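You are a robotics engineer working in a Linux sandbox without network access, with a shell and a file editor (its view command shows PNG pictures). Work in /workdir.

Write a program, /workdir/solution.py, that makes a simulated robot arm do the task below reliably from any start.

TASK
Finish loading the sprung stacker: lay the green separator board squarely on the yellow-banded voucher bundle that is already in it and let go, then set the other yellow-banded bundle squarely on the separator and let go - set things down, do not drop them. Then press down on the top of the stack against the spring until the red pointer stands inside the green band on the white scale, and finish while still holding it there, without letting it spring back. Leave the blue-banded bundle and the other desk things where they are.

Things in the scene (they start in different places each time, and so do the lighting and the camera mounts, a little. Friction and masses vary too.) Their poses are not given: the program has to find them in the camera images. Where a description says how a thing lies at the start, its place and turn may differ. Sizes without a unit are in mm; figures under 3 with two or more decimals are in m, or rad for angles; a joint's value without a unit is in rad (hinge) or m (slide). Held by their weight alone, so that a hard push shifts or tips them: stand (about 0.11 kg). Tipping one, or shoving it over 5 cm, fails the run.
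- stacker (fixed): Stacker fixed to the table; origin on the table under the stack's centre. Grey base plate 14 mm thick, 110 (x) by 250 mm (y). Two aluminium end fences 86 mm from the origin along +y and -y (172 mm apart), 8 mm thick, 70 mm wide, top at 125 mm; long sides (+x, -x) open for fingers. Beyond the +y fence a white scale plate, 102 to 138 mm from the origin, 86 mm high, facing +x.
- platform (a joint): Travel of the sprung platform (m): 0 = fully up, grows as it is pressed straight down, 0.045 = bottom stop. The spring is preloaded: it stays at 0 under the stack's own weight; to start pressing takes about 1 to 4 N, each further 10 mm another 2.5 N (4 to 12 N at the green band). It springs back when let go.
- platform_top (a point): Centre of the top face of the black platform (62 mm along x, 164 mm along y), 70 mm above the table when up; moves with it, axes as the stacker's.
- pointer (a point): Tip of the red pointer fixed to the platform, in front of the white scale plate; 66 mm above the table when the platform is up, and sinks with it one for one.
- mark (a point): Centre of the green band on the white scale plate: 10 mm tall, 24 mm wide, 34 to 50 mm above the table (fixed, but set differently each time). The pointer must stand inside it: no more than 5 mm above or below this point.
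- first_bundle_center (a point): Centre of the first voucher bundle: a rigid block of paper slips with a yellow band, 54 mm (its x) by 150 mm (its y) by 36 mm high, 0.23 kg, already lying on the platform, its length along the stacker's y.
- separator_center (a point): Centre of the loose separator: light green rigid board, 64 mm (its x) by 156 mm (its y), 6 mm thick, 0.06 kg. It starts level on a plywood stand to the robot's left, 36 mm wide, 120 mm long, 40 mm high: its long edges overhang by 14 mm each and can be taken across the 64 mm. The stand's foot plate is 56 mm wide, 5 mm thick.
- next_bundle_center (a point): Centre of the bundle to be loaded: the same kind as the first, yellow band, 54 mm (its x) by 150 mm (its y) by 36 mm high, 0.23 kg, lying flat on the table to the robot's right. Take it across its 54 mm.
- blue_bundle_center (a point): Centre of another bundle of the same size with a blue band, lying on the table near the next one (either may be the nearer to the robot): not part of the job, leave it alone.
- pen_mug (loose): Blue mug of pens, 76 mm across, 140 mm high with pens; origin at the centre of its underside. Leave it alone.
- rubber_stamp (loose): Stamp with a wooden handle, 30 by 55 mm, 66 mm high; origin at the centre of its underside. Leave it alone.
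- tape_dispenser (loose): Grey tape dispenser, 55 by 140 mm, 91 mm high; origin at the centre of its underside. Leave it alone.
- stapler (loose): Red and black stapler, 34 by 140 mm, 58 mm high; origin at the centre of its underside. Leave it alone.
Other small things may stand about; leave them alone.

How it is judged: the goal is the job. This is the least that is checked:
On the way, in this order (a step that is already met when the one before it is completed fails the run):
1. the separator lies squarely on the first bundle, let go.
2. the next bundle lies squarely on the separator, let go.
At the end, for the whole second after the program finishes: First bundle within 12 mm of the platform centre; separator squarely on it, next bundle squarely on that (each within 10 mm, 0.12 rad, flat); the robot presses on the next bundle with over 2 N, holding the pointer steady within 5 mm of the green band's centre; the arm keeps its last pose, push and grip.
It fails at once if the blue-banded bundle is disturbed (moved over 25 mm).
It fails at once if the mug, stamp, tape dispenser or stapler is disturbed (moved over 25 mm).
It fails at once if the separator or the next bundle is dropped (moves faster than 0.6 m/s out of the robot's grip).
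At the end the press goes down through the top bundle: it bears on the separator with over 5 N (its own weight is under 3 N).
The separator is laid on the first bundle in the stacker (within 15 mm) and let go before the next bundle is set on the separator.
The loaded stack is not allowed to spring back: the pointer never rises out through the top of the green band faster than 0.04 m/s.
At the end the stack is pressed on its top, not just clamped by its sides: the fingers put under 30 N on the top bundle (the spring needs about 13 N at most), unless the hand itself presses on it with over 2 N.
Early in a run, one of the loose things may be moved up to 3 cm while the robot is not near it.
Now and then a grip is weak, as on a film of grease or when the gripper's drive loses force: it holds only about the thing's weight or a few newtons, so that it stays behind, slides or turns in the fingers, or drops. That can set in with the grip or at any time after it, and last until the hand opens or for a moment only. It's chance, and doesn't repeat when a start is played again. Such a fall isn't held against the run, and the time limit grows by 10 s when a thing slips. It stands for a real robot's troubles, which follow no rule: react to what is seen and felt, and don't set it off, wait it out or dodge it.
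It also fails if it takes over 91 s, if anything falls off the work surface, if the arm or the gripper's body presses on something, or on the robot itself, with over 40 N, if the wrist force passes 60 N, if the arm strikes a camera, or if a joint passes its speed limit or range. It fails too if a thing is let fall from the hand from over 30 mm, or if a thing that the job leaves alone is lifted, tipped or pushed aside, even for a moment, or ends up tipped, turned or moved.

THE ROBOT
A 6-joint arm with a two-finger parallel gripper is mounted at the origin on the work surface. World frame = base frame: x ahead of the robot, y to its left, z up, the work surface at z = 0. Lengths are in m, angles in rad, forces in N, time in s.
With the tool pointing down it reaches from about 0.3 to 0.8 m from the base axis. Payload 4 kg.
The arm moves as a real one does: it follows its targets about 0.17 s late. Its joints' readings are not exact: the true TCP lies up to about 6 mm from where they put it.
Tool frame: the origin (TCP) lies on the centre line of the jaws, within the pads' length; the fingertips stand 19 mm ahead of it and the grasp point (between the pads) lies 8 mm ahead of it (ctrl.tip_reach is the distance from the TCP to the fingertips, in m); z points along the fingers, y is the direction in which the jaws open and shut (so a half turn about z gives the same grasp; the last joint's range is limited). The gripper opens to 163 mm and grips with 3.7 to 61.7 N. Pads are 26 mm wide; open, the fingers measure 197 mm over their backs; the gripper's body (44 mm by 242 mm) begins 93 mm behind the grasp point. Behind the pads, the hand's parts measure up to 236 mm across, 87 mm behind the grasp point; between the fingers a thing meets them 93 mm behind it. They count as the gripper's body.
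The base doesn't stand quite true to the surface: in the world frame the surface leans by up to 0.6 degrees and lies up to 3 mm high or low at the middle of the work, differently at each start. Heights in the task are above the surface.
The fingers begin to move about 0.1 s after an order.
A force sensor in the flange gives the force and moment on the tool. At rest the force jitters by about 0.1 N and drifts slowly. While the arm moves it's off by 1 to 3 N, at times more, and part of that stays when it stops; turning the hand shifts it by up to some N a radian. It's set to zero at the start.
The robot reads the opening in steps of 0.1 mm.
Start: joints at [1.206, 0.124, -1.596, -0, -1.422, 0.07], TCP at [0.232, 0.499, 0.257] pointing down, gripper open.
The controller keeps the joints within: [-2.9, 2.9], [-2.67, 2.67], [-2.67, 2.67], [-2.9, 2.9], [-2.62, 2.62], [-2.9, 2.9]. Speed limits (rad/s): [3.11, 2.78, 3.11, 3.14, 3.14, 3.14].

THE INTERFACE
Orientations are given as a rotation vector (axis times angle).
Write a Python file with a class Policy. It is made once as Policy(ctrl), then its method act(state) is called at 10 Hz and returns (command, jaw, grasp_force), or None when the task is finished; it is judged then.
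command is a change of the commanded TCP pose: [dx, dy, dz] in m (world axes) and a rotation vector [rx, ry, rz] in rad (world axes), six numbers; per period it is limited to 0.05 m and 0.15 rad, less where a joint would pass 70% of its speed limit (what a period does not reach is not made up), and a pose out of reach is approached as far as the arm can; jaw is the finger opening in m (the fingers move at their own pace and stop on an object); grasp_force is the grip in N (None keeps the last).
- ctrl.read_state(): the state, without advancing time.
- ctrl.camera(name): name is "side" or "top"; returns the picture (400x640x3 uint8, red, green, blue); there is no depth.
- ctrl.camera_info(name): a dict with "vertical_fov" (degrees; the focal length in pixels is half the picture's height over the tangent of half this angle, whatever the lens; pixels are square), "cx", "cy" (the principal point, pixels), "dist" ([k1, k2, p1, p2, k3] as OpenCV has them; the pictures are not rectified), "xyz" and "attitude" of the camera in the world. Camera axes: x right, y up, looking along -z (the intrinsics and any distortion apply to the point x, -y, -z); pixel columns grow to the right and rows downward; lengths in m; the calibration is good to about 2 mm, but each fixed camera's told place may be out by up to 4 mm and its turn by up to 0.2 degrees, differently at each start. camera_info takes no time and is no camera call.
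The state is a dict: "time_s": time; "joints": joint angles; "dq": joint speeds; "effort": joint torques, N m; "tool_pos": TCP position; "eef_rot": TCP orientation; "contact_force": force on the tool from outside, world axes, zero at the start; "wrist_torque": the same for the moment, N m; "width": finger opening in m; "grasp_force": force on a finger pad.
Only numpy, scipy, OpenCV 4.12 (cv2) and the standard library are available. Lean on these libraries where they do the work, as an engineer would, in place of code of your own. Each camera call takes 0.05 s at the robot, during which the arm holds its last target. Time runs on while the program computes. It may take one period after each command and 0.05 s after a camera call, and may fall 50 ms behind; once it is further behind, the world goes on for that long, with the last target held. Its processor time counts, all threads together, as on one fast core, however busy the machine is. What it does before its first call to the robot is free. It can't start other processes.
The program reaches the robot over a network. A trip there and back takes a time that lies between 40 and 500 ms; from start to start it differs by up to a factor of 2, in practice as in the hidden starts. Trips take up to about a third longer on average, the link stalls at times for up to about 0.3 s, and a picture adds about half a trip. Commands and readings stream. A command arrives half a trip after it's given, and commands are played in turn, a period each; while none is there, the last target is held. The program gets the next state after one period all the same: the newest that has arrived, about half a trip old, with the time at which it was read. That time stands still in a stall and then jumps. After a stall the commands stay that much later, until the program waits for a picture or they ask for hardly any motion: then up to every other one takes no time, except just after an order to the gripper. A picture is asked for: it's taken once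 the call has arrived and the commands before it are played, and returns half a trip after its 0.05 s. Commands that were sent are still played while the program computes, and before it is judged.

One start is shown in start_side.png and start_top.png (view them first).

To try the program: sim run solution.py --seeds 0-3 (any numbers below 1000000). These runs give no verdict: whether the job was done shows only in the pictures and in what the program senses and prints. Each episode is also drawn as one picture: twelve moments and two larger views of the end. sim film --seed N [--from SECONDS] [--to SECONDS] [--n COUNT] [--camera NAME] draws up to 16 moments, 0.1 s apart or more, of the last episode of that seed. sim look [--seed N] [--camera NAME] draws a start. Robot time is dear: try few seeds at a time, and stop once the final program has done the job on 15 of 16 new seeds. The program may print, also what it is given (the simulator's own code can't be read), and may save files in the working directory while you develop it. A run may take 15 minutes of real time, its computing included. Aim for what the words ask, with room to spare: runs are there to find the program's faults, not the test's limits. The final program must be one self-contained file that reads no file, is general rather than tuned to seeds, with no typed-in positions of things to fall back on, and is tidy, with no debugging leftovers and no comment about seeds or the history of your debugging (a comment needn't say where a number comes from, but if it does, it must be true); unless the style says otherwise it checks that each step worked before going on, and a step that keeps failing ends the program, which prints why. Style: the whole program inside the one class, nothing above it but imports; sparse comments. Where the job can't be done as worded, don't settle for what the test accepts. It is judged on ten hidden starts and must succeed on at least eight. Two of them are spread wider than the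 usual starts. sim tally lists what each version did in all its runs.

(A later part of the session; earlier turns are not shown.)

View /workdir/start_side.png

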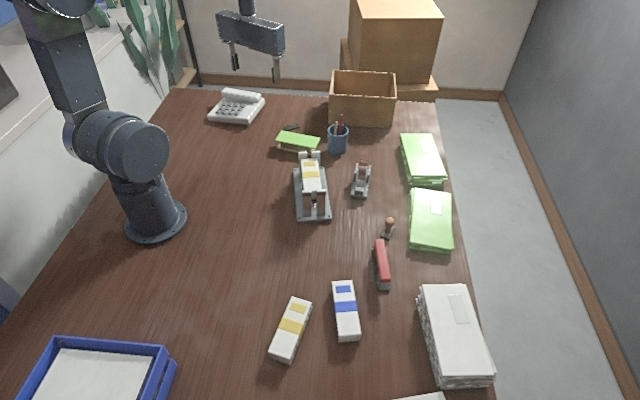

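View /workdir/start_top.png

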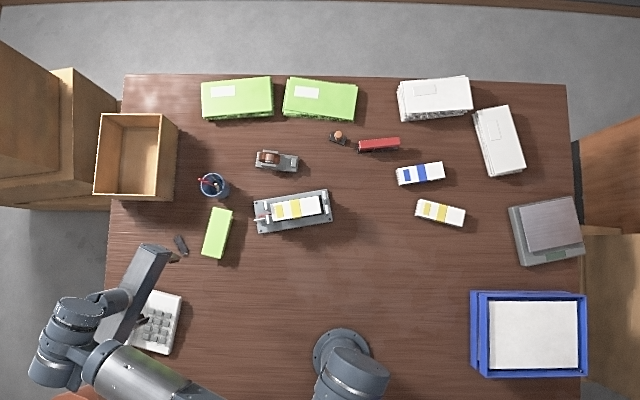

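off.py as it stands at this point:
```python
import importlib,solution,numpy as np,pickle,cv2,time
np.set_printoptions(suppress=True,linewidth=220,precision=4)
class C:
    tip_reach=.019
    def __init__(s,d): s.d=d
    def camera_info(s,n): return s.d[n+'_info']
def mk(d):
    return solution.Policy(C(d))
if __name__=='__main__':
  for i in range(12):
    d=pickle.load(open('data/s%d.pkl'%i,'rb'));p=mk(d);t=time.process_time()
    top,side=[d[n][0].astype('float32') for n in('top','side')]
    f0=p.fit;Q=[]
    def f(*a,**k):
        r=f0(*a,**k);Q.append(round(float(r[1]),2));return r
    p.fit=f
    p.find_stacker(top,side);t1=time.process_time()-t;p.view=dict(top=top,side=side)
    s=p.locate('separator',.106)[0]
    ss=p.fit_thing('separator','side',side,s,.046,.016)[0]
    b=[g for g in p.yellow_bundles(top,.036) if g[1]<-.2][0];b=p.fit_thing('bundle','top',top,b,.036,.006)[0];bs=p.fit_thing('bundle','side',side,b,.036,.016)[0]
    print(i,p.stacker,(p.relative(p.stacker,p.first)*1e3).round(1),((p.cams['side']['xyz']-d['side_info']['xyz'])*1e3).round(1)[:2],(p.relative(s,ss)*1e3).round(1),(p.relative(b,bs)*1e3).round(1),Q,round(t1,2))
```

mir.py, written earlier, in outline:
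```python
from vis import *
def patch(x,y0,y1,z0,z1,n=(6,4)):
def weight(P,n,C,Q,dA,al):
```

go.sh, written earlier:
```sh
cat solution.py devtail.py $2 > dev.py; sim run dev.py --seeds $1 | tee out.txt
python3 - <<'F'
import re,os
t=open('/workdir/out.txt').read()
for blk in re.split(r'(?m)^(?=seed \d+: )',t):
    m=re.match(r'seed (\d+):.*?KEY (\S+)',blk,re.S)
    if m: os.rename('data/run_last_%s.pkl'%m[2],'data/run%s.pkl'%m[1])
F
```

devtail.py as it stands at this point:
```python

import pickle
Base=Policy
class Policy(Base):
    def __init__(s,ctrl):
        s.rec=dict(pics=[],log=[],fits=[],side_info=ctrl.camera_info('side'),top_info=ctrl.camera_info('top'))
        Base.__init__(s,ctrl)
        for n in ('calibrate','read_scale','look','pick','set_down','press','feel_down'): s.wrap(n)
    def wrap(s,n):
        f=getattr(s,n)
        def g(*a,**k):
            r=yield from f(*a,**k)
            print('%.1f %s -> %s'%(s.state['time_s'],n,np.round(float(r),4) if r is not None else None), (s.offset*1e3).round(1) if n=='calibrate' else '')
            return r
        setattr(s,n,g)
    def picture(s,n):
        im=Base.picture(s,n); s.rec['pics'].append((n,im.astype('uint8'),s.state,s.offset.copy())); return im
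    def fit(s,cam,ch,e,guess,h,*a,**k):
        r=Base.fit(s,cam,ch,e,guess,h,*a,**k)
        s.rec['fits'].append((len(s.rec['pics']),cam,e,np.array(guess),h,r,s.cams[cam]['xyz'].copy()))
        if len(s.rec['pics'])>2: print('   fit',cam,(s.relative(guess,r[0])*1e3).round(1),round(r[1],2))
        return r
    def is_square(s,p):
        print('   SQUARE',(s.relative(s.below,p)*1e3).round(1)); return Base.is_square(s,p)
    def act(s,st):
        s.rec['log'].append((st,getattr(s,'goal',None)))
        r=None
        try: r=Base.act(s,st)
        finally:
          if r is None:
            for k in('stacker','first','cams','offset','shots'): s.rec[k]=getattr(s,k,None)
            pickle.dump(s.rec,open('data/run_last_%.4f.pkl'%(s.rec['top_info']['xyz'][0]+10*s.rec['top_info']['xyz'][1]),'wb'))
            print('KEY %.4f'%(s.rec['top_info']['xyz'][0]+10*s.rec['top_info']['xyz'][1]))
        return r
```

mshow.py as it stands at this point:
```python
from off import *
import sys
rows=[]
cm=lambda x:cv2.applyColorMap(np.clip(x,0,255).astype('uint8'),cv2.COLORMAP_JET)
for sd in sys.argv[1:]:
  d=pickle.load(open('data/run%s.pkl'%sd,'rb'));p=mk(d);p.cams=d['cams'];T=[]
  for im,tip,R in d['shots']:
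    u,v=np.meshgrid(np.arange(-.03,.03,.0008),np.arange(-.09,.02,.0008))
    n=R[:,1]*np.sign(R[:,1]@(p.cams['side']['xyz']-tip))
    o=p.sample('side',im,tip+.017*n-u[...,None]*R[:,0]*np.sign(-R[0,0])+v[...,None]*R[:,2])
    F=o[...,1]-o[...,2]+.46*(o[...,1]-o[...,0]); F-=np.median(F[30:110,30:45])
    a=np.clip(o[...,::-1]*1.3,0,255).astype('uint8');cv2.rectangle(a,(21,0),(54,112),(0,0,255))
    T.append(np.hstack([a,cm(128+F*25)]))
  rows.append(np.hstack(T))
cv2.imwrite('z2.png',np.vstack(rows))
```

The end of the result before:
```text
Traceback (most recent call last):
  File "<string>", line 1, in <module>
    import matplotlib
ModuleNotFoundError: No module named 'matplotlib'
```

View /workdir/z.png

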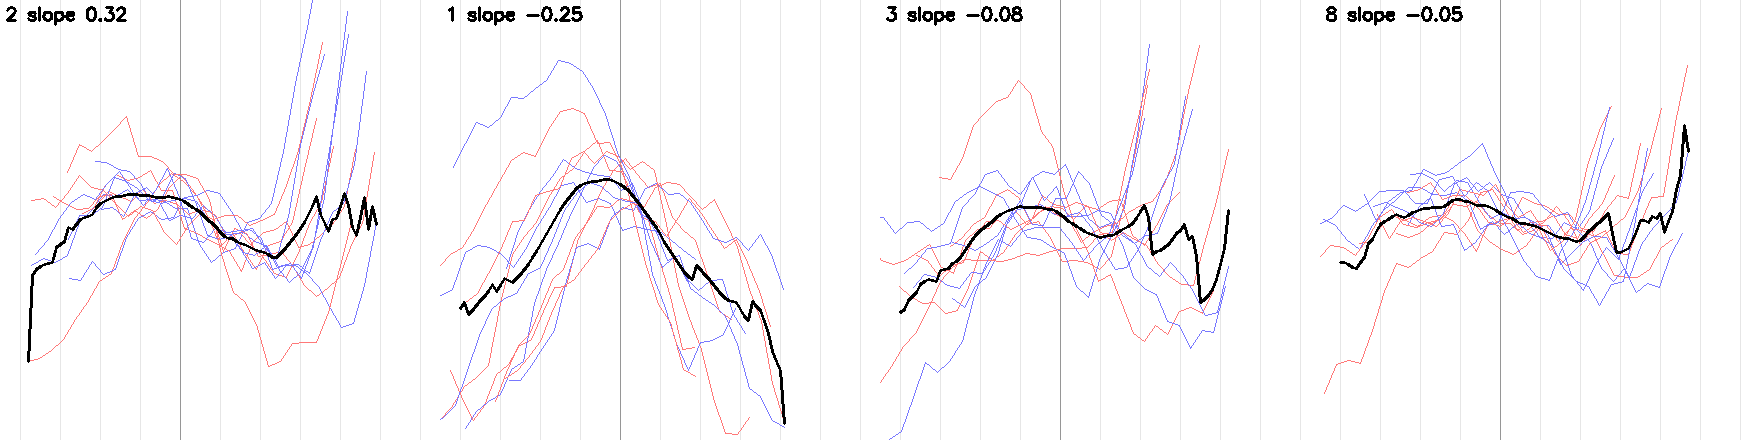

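```bash
cd /workdir; cat > t5.py <<'E'
from off import *
np.set_printoptions(precision=1)
from scipy.special import erf
from scipy.optimize import curve_fit
for i in (0,1,5,6,11):
    d=pickle.load(open('data/s%d.pkl'%i,'rb'));p=mk(d)
    top,side=[d[n][0].astype('float32') for n in('top','side')]
    p.find_stacker(top,side);p.view=dict(top=top)
    s=p.locate('separator',.106)[0]
    for cam,im in(('top',top),('side',side)):
        s=p.fit_thing('separator',cam,im,s,.046,.012)[0]
        t=np.arange(-.03,.03,.001);u=np.linspace(-.01,.01,7)
        P=p.place(s,np.stack(np.broadcast_arrays(u[:,None],-.078+t[None],.046),-1)) if cam=='side' else p.place(s,np.stack(np.broadcast_arrays(-.032+t[None],4*u[:,None],.046),-1))
        o=p.sample(cam,im,P).mean(0);px=np.linalg.norm(p.project(cam,P[3])-p.project(cam,P[3,0]),axis=1)
        f=lambda x,a,b,c,s:a+b*erf((x-c)/s/2**.5)
        print(i,cam,curve_fit(f,px,o[:,1]-o[:,0],[0,20,9,2])[0],curve_fit(f,px,o.mean(1),[100,50,9,1])[0])
    z=np.arange(.014,.1,.006);y=np.linspace(.11,.132,6)
    o=p.sample('top',top,p.place(p.stacker,np.stack(np.broadcast_arrays(-.017,y[:,None],z[None]),-1))).mean(0)
    print('  back F',o[:,1]-o[:,2]+.46*(o[:,1]-o[:,0]),'\n  G',o[:,1])
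d=pickle.load(open('data/s0.pkl','rb'))
n=(d['side'][0].astype(float)-d['side'][1])[250:350,50:200]/2**.5
F=n[...,1]-n[...,2]+.46*(n[...,1]-n[...,0]);print(n.mean(-1).std(),F.std().round(2),[round(float((F[:,k:]*F[:,:150-k]).mean()/F.var()),2) for k in range(7)])
E
python3 t5.py
```

```text
0 top [ 6.6 23.8  8.7  2.2] [132.   78.5   9.    0.4]
0 side [ 8.5 26.1  8.7  2. ] [148.9  59.7   8.9   0.6]
  back F [-0.3 -0.2 -0.1 -0.  -0.1 -0.2 -0.3 -0.4 -0.7 -0.9 -1.3 -1.6 -1.3 -0.7 -1.5] 
  G [153.1 179.1 208.8 223.4 226.5 227.7 229.1 229.4 229.4 229.3 230.1 233.4 241.  248.9 244.2]
1 top [ 7.7 23.7  8.1  2.4] [150.6  58.6   9.1   0.3]
1 side [15.6 27.5  8.8  1.8] [127.1  68.1   8.6   0.7]
  back F [-3.4 -3.4 -3.3 -3.2 -3.  -2.9 -2.8 -2.7 -2.6 -2.5 -2.5 -2.7 -2.6 -2.2 -1.3] 
  G [ 93.7  96.8 101.2 104.7 106.9 107.7 107.4 106.1 104.2 103.  107.2 125.7 160.3 202.1 233.5]
5 top [ 8.6 24.9  8.5  2.1] [130.2  77.3   9.    0.5]
5 side [ 9.3 31.9  7.6  2. ] [145.5  44.2   7.7   0.5]
  back F [-3.4 -3.4 -3.3 -3.3 -3.3 -3.4 -3.4 -3.4 -3.5 -3.4 -3.3 -3.  -2.5 -1.9 -1.3] 
  G [108.4 112.8 117.3 121.  124.  125.9 127.5 130.3 132.4 139.9 152.2 168.3 186.6 206.  225. ]
6 top [ 5.2 10.3  7.7  1.8] [158.8  68.9   8.9   0.5]
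6 side [ 8.6 31.3  7.4  2. ] [148.4  45.6   7.6   0.5]
  back F [-1.5 -1.5 -1.3 -1.1 -0.9 -0.8 -0.7 -0.8 -0.9 -1.  -1.1 -1.2 -1.2 -1.1 -1.2] 
  G [150.6 164.2 177.9 188.6 195.5 200.9 204.8 206.1 206.2 206.6 210.1 218.9 229.1 238.2 239.4]
11 top [ 7.5 20.3  8.4  2.2] [142.7  70.2   9.1   0.3]
11 side [10.1 13.5  8.9  1.7] [105.5 122.1  -0.5   5.3]
  back F [3.4 3.6 3.8 4.  4.1 4.2 4.2 4.2 4.1 3.8 3.5 3.  2.4 1.8 1.2] 
  G [145.  143.6 144.3 148.  152.5 157.  161.2 164.4 165.7 165.7 167.2 175.8 194.5 219.3 239.3]
2.5147734306309597 0.58 [1.0, 0.16, 0.14, 0.1, 0.06, 0.03, -0.0]
```

```bash
cd /workdir; cat > t6.py <<'E'
from mir import *
d=pickle.load(open('data/n5.pkl','rb'));I=d['top_info'];f=pickle.load(open('data/poses.pkl','rb'))[5]
a=[]
for ims,st,M,cam in d['shots']:
    R=Rot.from_rotvec(st['eef_rot']).as_matrix(); im=np.mean(ims,0).astype('float32')
    u,v=np.meshgrid(np.arange(-.035,.035,.00032),np.arange(-.06,.035,.00032))
    P=st['tool_pos']-.013*R[:,0]+u[...,None]*R[:,1]+v[...,None]*R[:,2]
    o=samp(im,I,P,cv2.INTER_CUBIC);F=o[...,1]-o[...,2]+.46*(o[...,1]-o[...,0])
    cm=lambda x:cv2.applyColorMap(np.clip(x,0,255).astype('uint8'),cv2.COLORMAP_JET)
    a.append(np.vstack([np.clip(o[...,::-1]*1.7-20,0,255).astype('uint8'),cm(o.mean(-1)*2.5-130),cm(128+F*25)]))
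cv2.imwrite('z.png',np.hstack(a))
E
python3 t6.py
```

View /workdir/z.png

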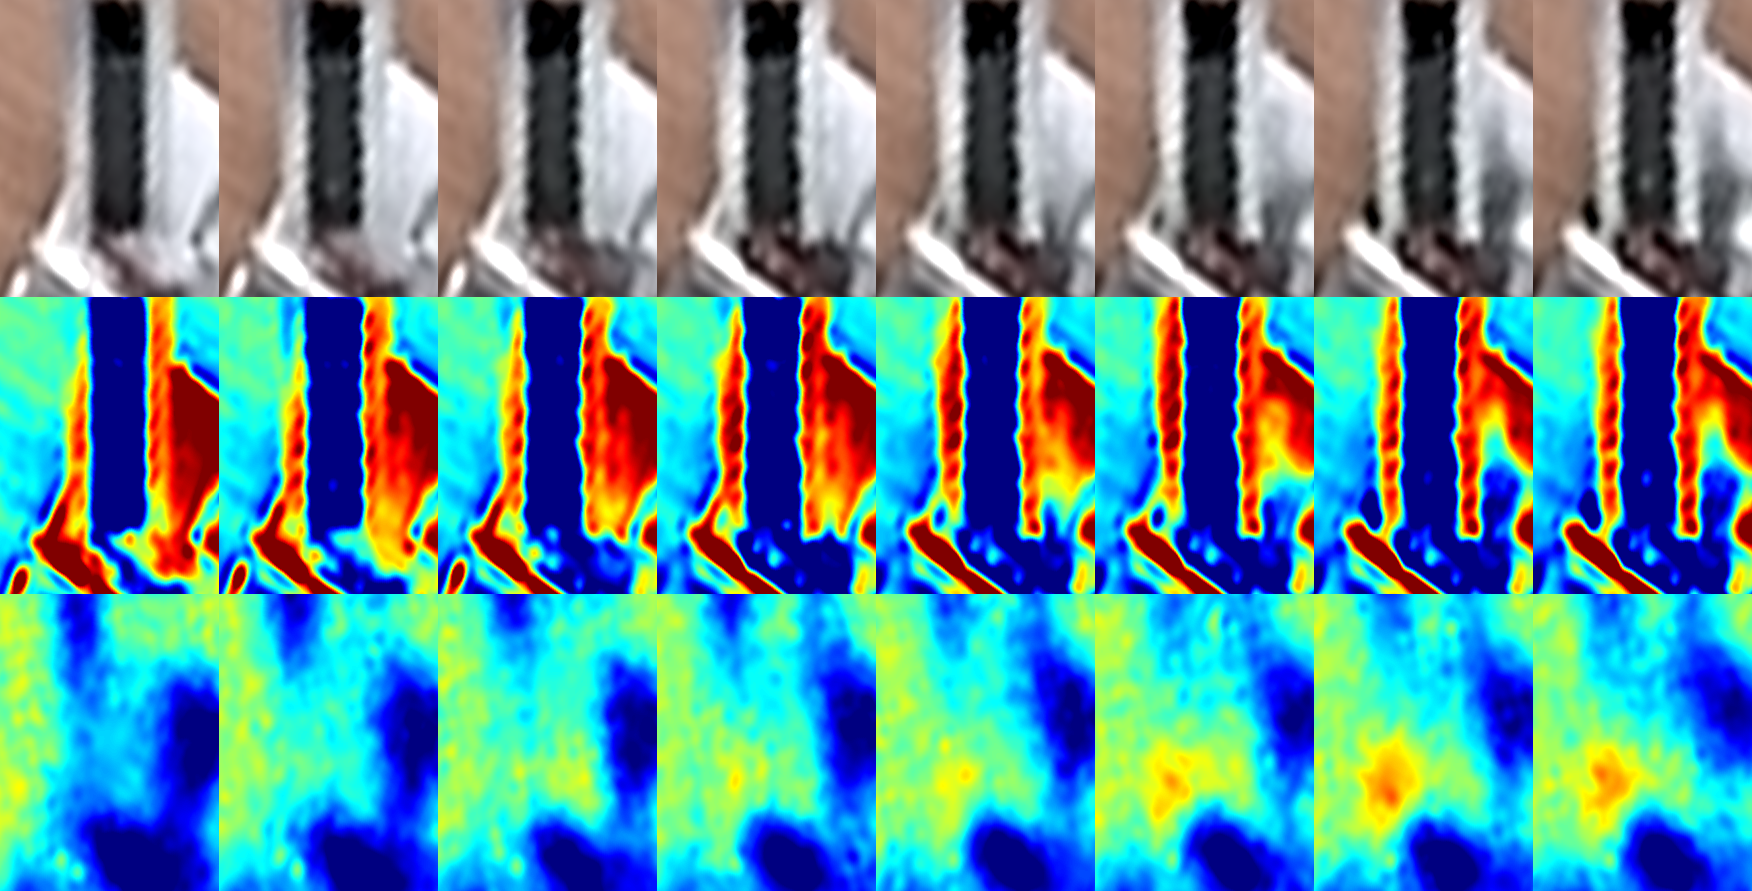

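```bash
cd /workdir; cat > x_direct.py <<'E'

Dev=Policy
class Policy(Dev):
    def job(self):
        self.goal = np.r_[self.tip(), self.heading(), 0, 0]
        top, side = self.picture("top"), self.picture("side")
        self.find_stacker(top, side)
        yield from self.calibrate()
        yaw=self.grip_yaw(self.stacker)
        x,y,_=self.place(self.stacker,(-0.012,0.04,0))
        lean=self.place((0,0,self.stacker[2]),(-0.0,-0.0,0))[:2]
        self.jaw=0.0
        x,y,_=self.place(self.stacker,(-0.02,-0.01,0))
        yield from self.move((x,y,0.112,yaw+np.pi/2))
        yield from self.move((x,y,0.063,yaw+np.pi/2),speed=0.03)
        self.rec['direct']=[self.picture('side') for i in range(8)]
        yield from self.move((x,y,0.108,yaw+np.pi/2),speed=0.03)
        yield from self.read_scale(top)
E
bash go.sh 2,5,11 x_direct.py | grep -v fit
cat > t7.py <<'E'
from off import *
import sys
T=[]
cm=lambda x:cv2.applyColorMap(np.clip(x,0,255).astype('uint8'),cv2.COLORMAP_JET)
for sd in sys.argv[1:]:
    d=pickle.load(open('data/run%s.pkl'%sd,'rb'));p=mk(d);p.cams=d['cams'];S=d['stacker']
    im=np.mean(d['direct'],0);u,v=p.project('side',p.place(S,[-.013,.125,.055])).round().astype(int)
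    c=im[v-14:v+14,u-8:u+8];F=c[...,1]-c[...,2]+.46*(c[...,1]-c[...,0])
    zs=[cv2.resize(x,None,fx=22,fy=22,interpolation=cv2.INTER_NEAREST) for x in (c[...,::-1].astype('uint8'),cm(100+F*10))]
    for z in zs:
      for pts in([[-.013,.102,.014],[-.013,.138,.014],[-.013,.138,.086],[-.013,.102,.086]],[[-.013,.108,.037],[-.013,.132,.037],[-.013,.132,.047],[-.013,.108,.047]]):
        q=((p.project('side',p.place(S,pts))-[u-8,v-14]+.5)*22).astype(np.int32);cv2.polylines(z,[q],True,(255,0,255),1)
    T.append(np.vstack(zs))
cv2.imwrite('z2.png',np.hstack(T))
E
python3 t7.py 2 5 11; python3 pool.py 2 5 11 2>/dev/null
```

View /workdir/z2.png

View /workdir/z.png

```text
seed 2: stopped at 30.00 s: the program stopped with an error, or used up its computing time (30.0 s, 0.16 s of it while the program computed)
  peaks (forces smoothed over 0.04 s; joint_speed as a share of its limit): {'wrist_N': 17.54, 'joint_speed': 0.38}
  printed:
    Traceback (most recent call last):
      File "/workdir/dev.py", line 521, in act
        pickle.dump(s.rec,open('data/run_last_%.4f.pkl'%(s.rec['top_info']['xyz'][0]+10*s.rec['top_info']['xyz'][1]),'wb'))
        ~~~~~~~~~~~^^^^^^^^^^^^^^^^^^^^^^^^^^^^^^^^^^^^^^^^^^^^^^^^^^^^^^^^^^^^^^^^^^^^^^^^^^^^^^^^^^^^^^^^^^^^^^^^^^^^^^^^
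    OSError: [Errno 27] File too large
    5.9 feel_down -> 0.1021 
    8.2 calibrate -> None [-7.8 -2.4 -3.9]
    29.9 read_scale -> 0.042 
seed 5: stopped at 29.81 s: the program stopped with an error, or used up its computing time (29.81 s, 0.15 s of it while the program computed)
  peaks (forces smoothed over 0.04 s; joint_speed as a share of its limit): {'wrist_N': 17.14, 'joint_speed': 0.39}
  printed:
    Traceback (most recent call last):
      File "/workdir/dev.py", line 521, in act
        pickle.dump(s.rec,open('data/run_last_%.4f.pkl'%(s.rec['top_info']['xyz'][0]+10*s.rec['top_info']['xyz'][1]),'wb'))
        ~~~~~~~~~~~^^^^^^^^^^^^^^^^^^^^^^^^^^^^^^^^^^^^^^^^^^^^^^^^^^^^^^^^^^^^^^^^^^^^^^^^^^^^^^^^^^^^^^^^^^^^^^^^^^^^^^^^
    OSError: [Errno 27] File too large
    5.8 feel_down -> 0.102 
    8.3 calibrate -> None [ 1.3 -0.7 -4. ]
    29.8 read_scale -> 0.042 
seed 11: stopped at 30.39 s: the program stopped with an error, or used up its computing time (30.39 s, 0.13 s of it while the program computed)
  peaks (forces smoothed over 0.04 s; joint_speed as a share of its limit): {'wrist_N': 17.45, 'joint_speed': 0.38}
  printed:
    Traceback (most recent call last):
      File "/workdir/dev.py", line 521, in act
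        pickle.dump(s.rec,open('data/run_last_%.4f.pkl'%(s.rec['top_info']['xyz'][0]+10*s.rec['top_info']['xyz'][1]),'wb'))
        ~~~~~~~~~~~^^^^^^^^^^^^^^^^^^^^^^^^^^^^^^^^^^^^^^^^^^^^^^^^^^^^^^^^^^^^^^^^^^^^^^^^^^^^^^^^^^^^^^^^^^^^^^^^^^^^^^^^
    OSError: [Errno 27] File too large
    6.1 feel_down -> 0.1007 
    8.4 calibrate -> None [ 3.6  1.3 -5.3]
    30.3 read_scale -> 0.042 
seed 2 drawn, picture: /workdir/pics/film_25_2.png
seed 5 drawn, picture: /workdir/pics/film_25_5.png
seed 11 drawn, picture: /workdir/pics/film_25_11.png
3 run
Traceback (most recent call last):
  File "/workdir/t7.py", line 7, in <module>
    im=np.mean(d['direct'],0);u,v=p.project('side',p.place(S,[-.013,.125,.055])).round().astype(int)
               ~^^^^^^^^^^
KeyError: 'direct'
```

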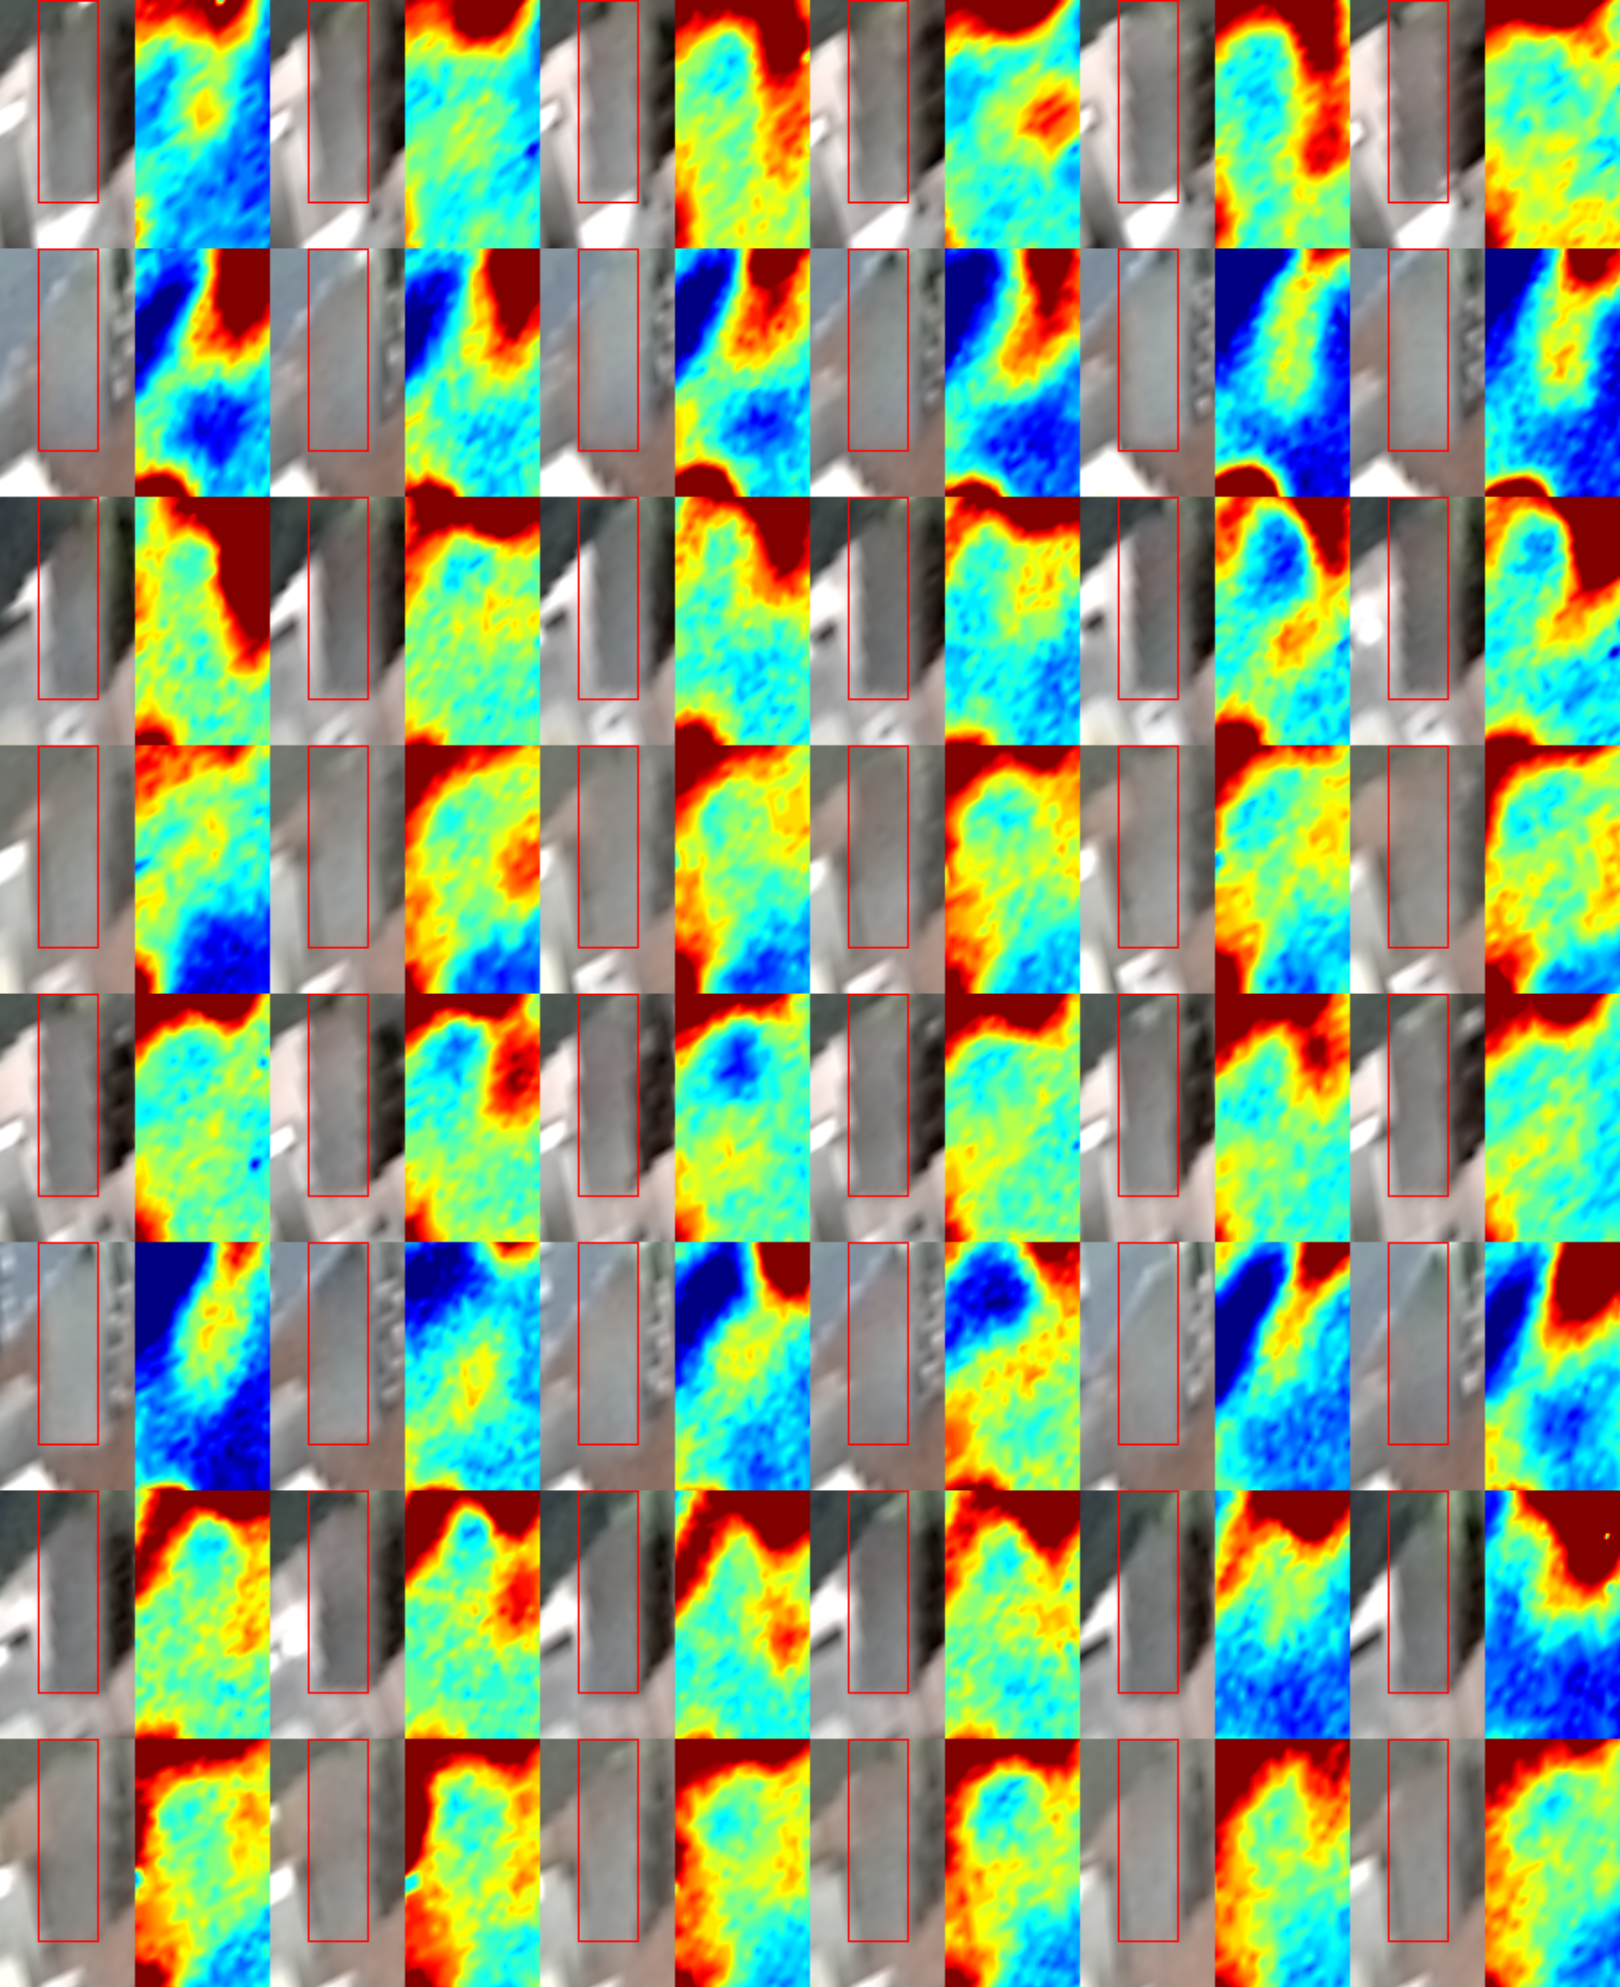

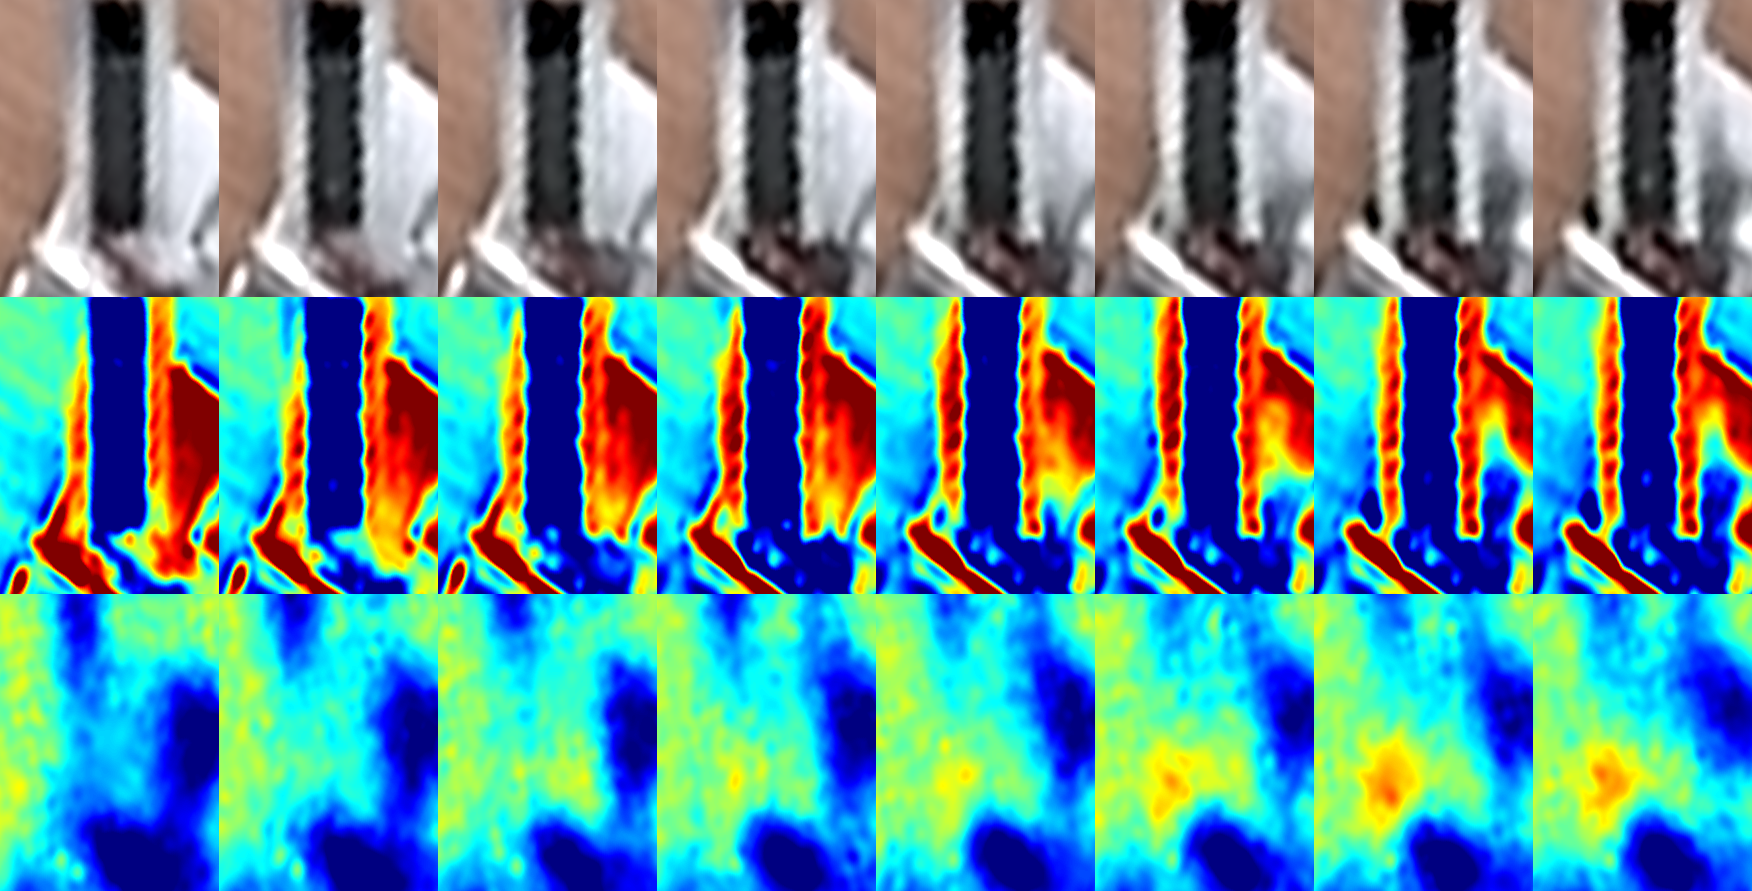

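```bash
cd /workdir; ls -la data/run_last*; cat > salv.py <<'E'
from off import *
import glob,os
from scipy.spatial.transform import Rotation
keys={'%.4f'%(lambda x:x[0]+10*x[1])(pickle.load(open('data/s%d.pkl'%i,'rb'))['top_info']['xyz']):i for i in range(12)}
for f in glob.glob('data/run_last_*'):
    u=pickle._Unpickler(open(f,'rb'))
    try: u.load()
    except Exception as e: pass
    pics=[v for v in u.memo.values() if isinstance(v,list) and len(v)>10 and isinstance(v[0],tuple) and isinstance(v[0][0],str)][0]
    i=keys[f[14:-4]];d=pickle.load(open('data/s%d.pkl'%i,'rb'));p=mk(d)
    p.find_stacker(pics[0][1].astype('float32'),pics[1][1].astype('float32'))
    shots=[]
    for n,im,st,off in pics[11:]:
        p.state=st;p.offset=off;shots.append((im,p.tip(),Rotation.from_rotvec(st['eef_rot']).as_matrix()))
    print(i,len(pics))
    pickle.dump(dict(side_info=d['side_info'],top_info=d['top_info'],cams=p.cams,stacker=p.stacker,shots=shots,direct=[x[1] for x in pics[3:11]],pics=pics[:3]),open('data/run%dd.pkl'%i,'wb'));os.remove(f)
E
python3 salv.py; sed -i 's/s.rec\[k\]=getattr(s,k,None)/s.rec[k]=getattr(s,k,None)\n            s.rec["shots"]=[(a.astype("uint8"),*b) for a,*b in s.rec["shots"] or []]; s.rec["pics"]=[x if x[0]=="top" or not any(np.array_equal(x[1],y[0]) for y in s.rec["shots"]) else (x[0],None)+x[2:] for x in s.rec["pics"]]/' devtail.py
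sed -i "s/for im,tip,R in d\['shots'\]:/for im,tip,R in d['shots']:\n    im=im.astype('float32')/" pool.py mshow.py
python3 t7.py 2d 5d 11d; python3 pool.py 2 2d 5d 11d 2>/dev/null
```

View /workdir/z2.png

View /workdir/z.png

```text
-rw-r--r-- 1 agent agent 67108864 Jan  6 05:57 data/run_last_1.1671.pkl
-rw-r--r-- 1 agent agent 67108864 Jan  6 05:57 data/run_last_1.2276.pkl
-rw-r--r-- 1 agent agent 67108864 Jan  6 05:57 data/run_last_1.2996.pkl
5 23
2 23
11 23
```

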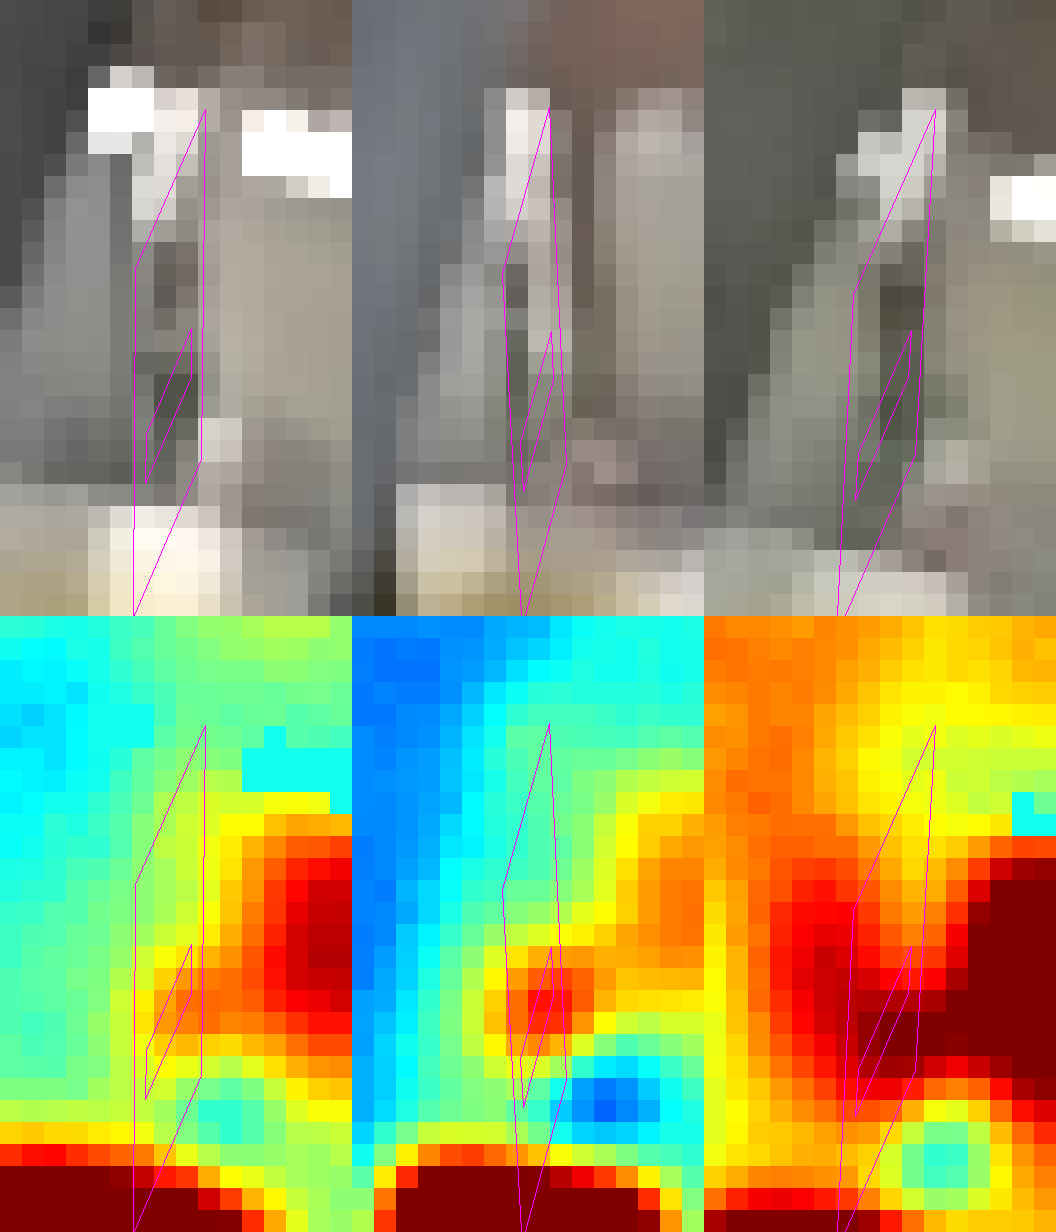

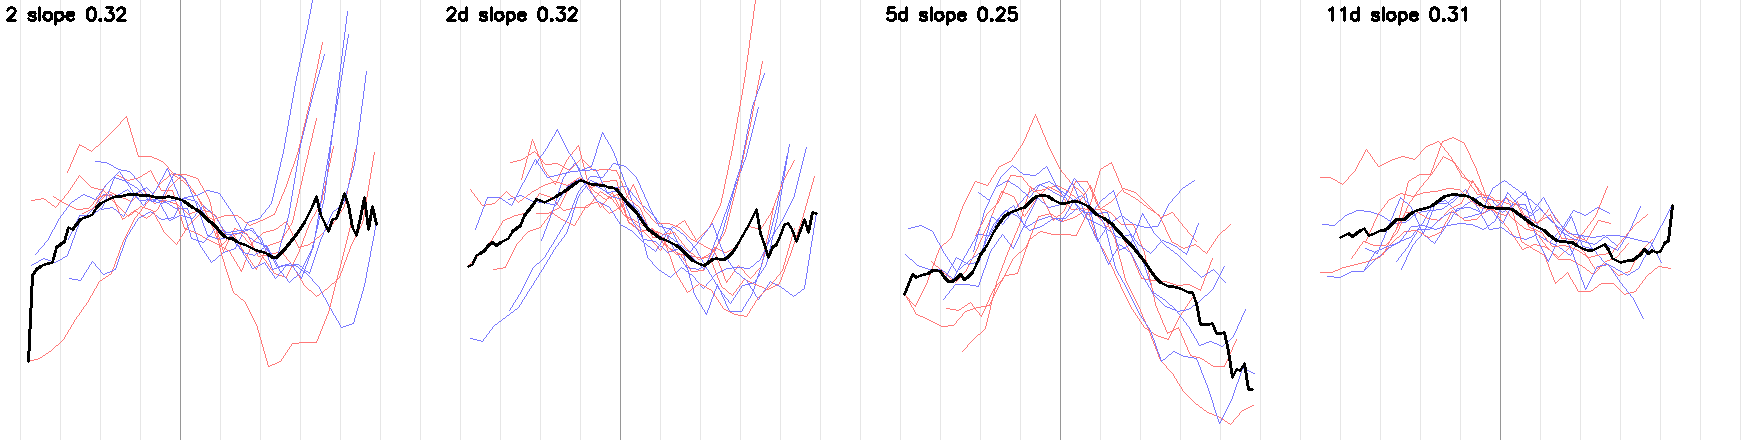

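```bash
cd /workdir; cat > est.py <<'E'
from off import *
import sys
from scipy.linalg import cholesky,solve_triangular
un=lambda v:v/np.linalg.norm(v,axis=-1,keepdims=True)
ZS=np.arange(.020,.0621,.002)
def seen(P,n,eye,Q,face,al):
    l=Q[None]-P[:,None];r2=(l*l).sum(-1);l=l/np.sqrt(r2)[...,None];v=un(eye-P)[:,None]
    c=un(l+v)@n
    return al*al/np.pi/(c*c*(al*al-1)+1)**2/(4*(v@n))*np.maximum(-l@face,0)*(l@n>0)/r2
def grid(x,y,z): return np.stack(np.meshgrid(x,y,z,indexing='ij'),-1).reshape(-1,3)
def prep(d,al=.16,by=.122,so=6.,si=.5,li=5.,sc=2.,half=.0115,vtop=.075):
  p=mk(d);p.cams=d['cams'];S=d['stacker'];eye=p.local(S,p.cams['side']['xyz']);out=[]
  for im,tip,R in d['shots']:
    im=im.astype('float32');t=p.local(S,tip);R=p.place((0,0,-S[2]),R.T).T
    n=R[:,1]*np.sign(R[:,1]@(eye-t));o=t+.017*n
    corners=np.array([o+u*R[:,0]-v*R[:,2] for u,v in((-.013,0),(.013,0),(.013,.1),(-.013,.1))])
    uv=p.project('side',p.place(S,corners));H=cv2.getPerspectiveTransform(uv.astype('float32'),np.float32([(-.013,0),(.013,0),(.013,.1),(-.013,.1)]))
    lo=uv.min(0).astype(int)-9;hi=uv.max(0).astype(int)+10
    px=np.stack(np.meshgrid(np.arange(lo[0],hi[0]),np.arange(lo[1],hi[1])),-1);sh=px.shape[:2];px=px.reshape(-1,2)
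    u,v=cv2.perspectiveTransform(px[None].astype('float32'),H)[0].T
    P=o+u[:,None]*R[:,0]-v[:,None]*R[:,2]
    ray=un(eye-P);k=(.095-v)/(ray@-R[:,2]);hit=(P+k[:,None]*ray-t)@R
    kf=(.09-P[:,1])/ray[:,1];fh=P+kf[:,None]*ray
    ins=(abs(u)<half)&(v>.002)&(v<vtop)&((abs(hit[:,0])>.026)|(abs(hit[:,1])>.125))&((fh[:,0]>.037)|(fh[:,2]>.131))
    dist=cv2.distanceTransform((~ins).reshape(sh).astype('uint8'),cv2.DIST_L2,5).ravel()
    lat=dist<8;ob=dist<3.1;c=im[px[:,1],px[:,0]];ob&=c.max(1)<250
    q=px[lat];i=ins[lat];D=((q[:,None]-q[None])**2).sum(-1)
    B=np.exp(-D[ob[lat]]/8.);B/=B.sum(1,keepdims=True)
    K=np.outer(i,i)*(si**2*np.exp(-D/2/li**2)+sc**2)+np.outer(~i,~i)*(so**2*(.5*np.exp(-D/8.)+np.exp(-D/72.)))+np.eye(len(q))*1.3**2+25*0
    L=cholesky(B@K@B.T+.5**2*np.eye(len(B)),lower=True)
    Pi=P[ins];X=np.array([1.,0,0]);Z=np.array([0,0,1.])
    zz=np.arange(.016,.086,.002)
    w=seen(Pi,n,eye,grid([-.013],by+np.array([-.009,-.003,.003,.009]),zz),X,al).reshape(len(Pi),4,-1).sum(1)*.006*.002
    band=np.stack([w[:,abs(zz-z)<.0051].sum(1) for z in ZS],1)
    ptr=seen(Pi,n,eye,grid([-.003],np.arange(.097,.126,.005),[.066]),un(X+.5*Z),al).sum(1)*.005*.006
    base=seen(Pi,n,eye,grid(np.arange(-.01,.05,.008),np.arange(.098,.145,.008),[.014]),Z,al).sum(1)*64e-6
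    T=B[:,i]@np.c_[band,ptr,base,w.sum(1),np.ones(len(Pi)),(v[ins]-.04)/.04]
    c=c[ob];F=c[:,1]-c[:,2]+.46*(c[:,1]-c[:,0])
    out.append((solve_triangular(L,np.c_[T,c[:,0]-c[:,2],F],lower=True)))
  return out
def like(out,rho=.3,sr=.15,sb=4.,sp=3.,ss=.3,sbr=.05):
    M=np.vstack(out);nz=len(ZS);ptr,base,pl,one,sl,br,F=M[:,nz:].T;res=[]
    for k in range(nz):
        A=np.c_[M[:,k]-rho*ptr,ptr,base,pl,one,sl,br];pr=np.array([1/50,1/(sr*15),1/sb,1/sp,1/5,1/ss,1/sbr])
        x=np.linalg.solve(A.T@A+np.diag(pr**2),A.T@F);res.append((((A@x-F)**2).sum()+((pr*x)**2).sum(),*x))
    res=np.array(res);return res,len(F)
def summ(out,**k):
    res,n=like(out,**k);c=res[:,0]-res[:,0].min();c[res[:,1]<0]=99;w=np.exp(-c/2);w/=w.sum();m=w@ZS
    return m*1e3,np.sqrt(w@(ZS-m)**2)*1e3,res[c.argmin(),1:],res[:,0].min()/n
if __name__=='__main__':
  np.set_printoptions(precision=2)
  for sd in sys.argv[1:]:
    d=pickle.load(open('data/run%s.pkl'%sd,'rb'));t=time.process_time();o=prep(d);t=time.process_time()-t
    m,s,x,c=summ(o);print('%4s %.1f +-%.1f chi %.2f'%(sd,m,s,c),x,'halves',np.array([summ(h)[0] for h in(o[:6],o[6:],o[::2],o[1::2])]).round(1),round(t,2))
E
export OMP_NUM_THREADS=1 OPENBLAS_NUM_THREADS=1; python3 est.py 2 2d 5d 11d 1 3 8
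```

```text
   2 36.2 +-1.8 chi 1.06 [13.19  0.02  2.24  0.11 -0.92 -0.41  0.12] halves [35.3 36.1 35.  36.9] 0.5
  2d 34.9 +-1.2 chi 1.07 [16.39  1.05  3.6   1.78 -1.81 -0.16  0.13] halves [36.2 32.6 31.7 36.3] 0.52
  5d 38.8 +-1.2 chi 1.05 [18.22  0.84 -1.02  1.43 -1.85 -0.35  0.08] halves [37.  40.6 38.3 39.3] 0.5
 11d 35.9 +-1.8 chi 0.97 [12.17 -0.31 -2.08 -4.19  4.43 -0.07  0.14] halves [36.2 35.7 30.2 41.6] 0.48
   1 39.9 +-3.4 chi 1.05 [17.4   0.79 -6.78  0.29  2.17  0.21  0.06] halves [45.1 28.4 36.  42. ] 0.47
   3 36.2 +-1.2 chi 1.19 [30.26 -1.23 -0.7  -4.61  0.16 -0.03  0.11] halves [38.7 24.2 31.6 40.9] 0.49
   8 30.1 +-4.4 chi 1.00 [10.04  0.26 -2.26 -1.64  1.79 -0.02  0.1 ] halves [34.1 29.9 26.9 34.2] 0.44
```

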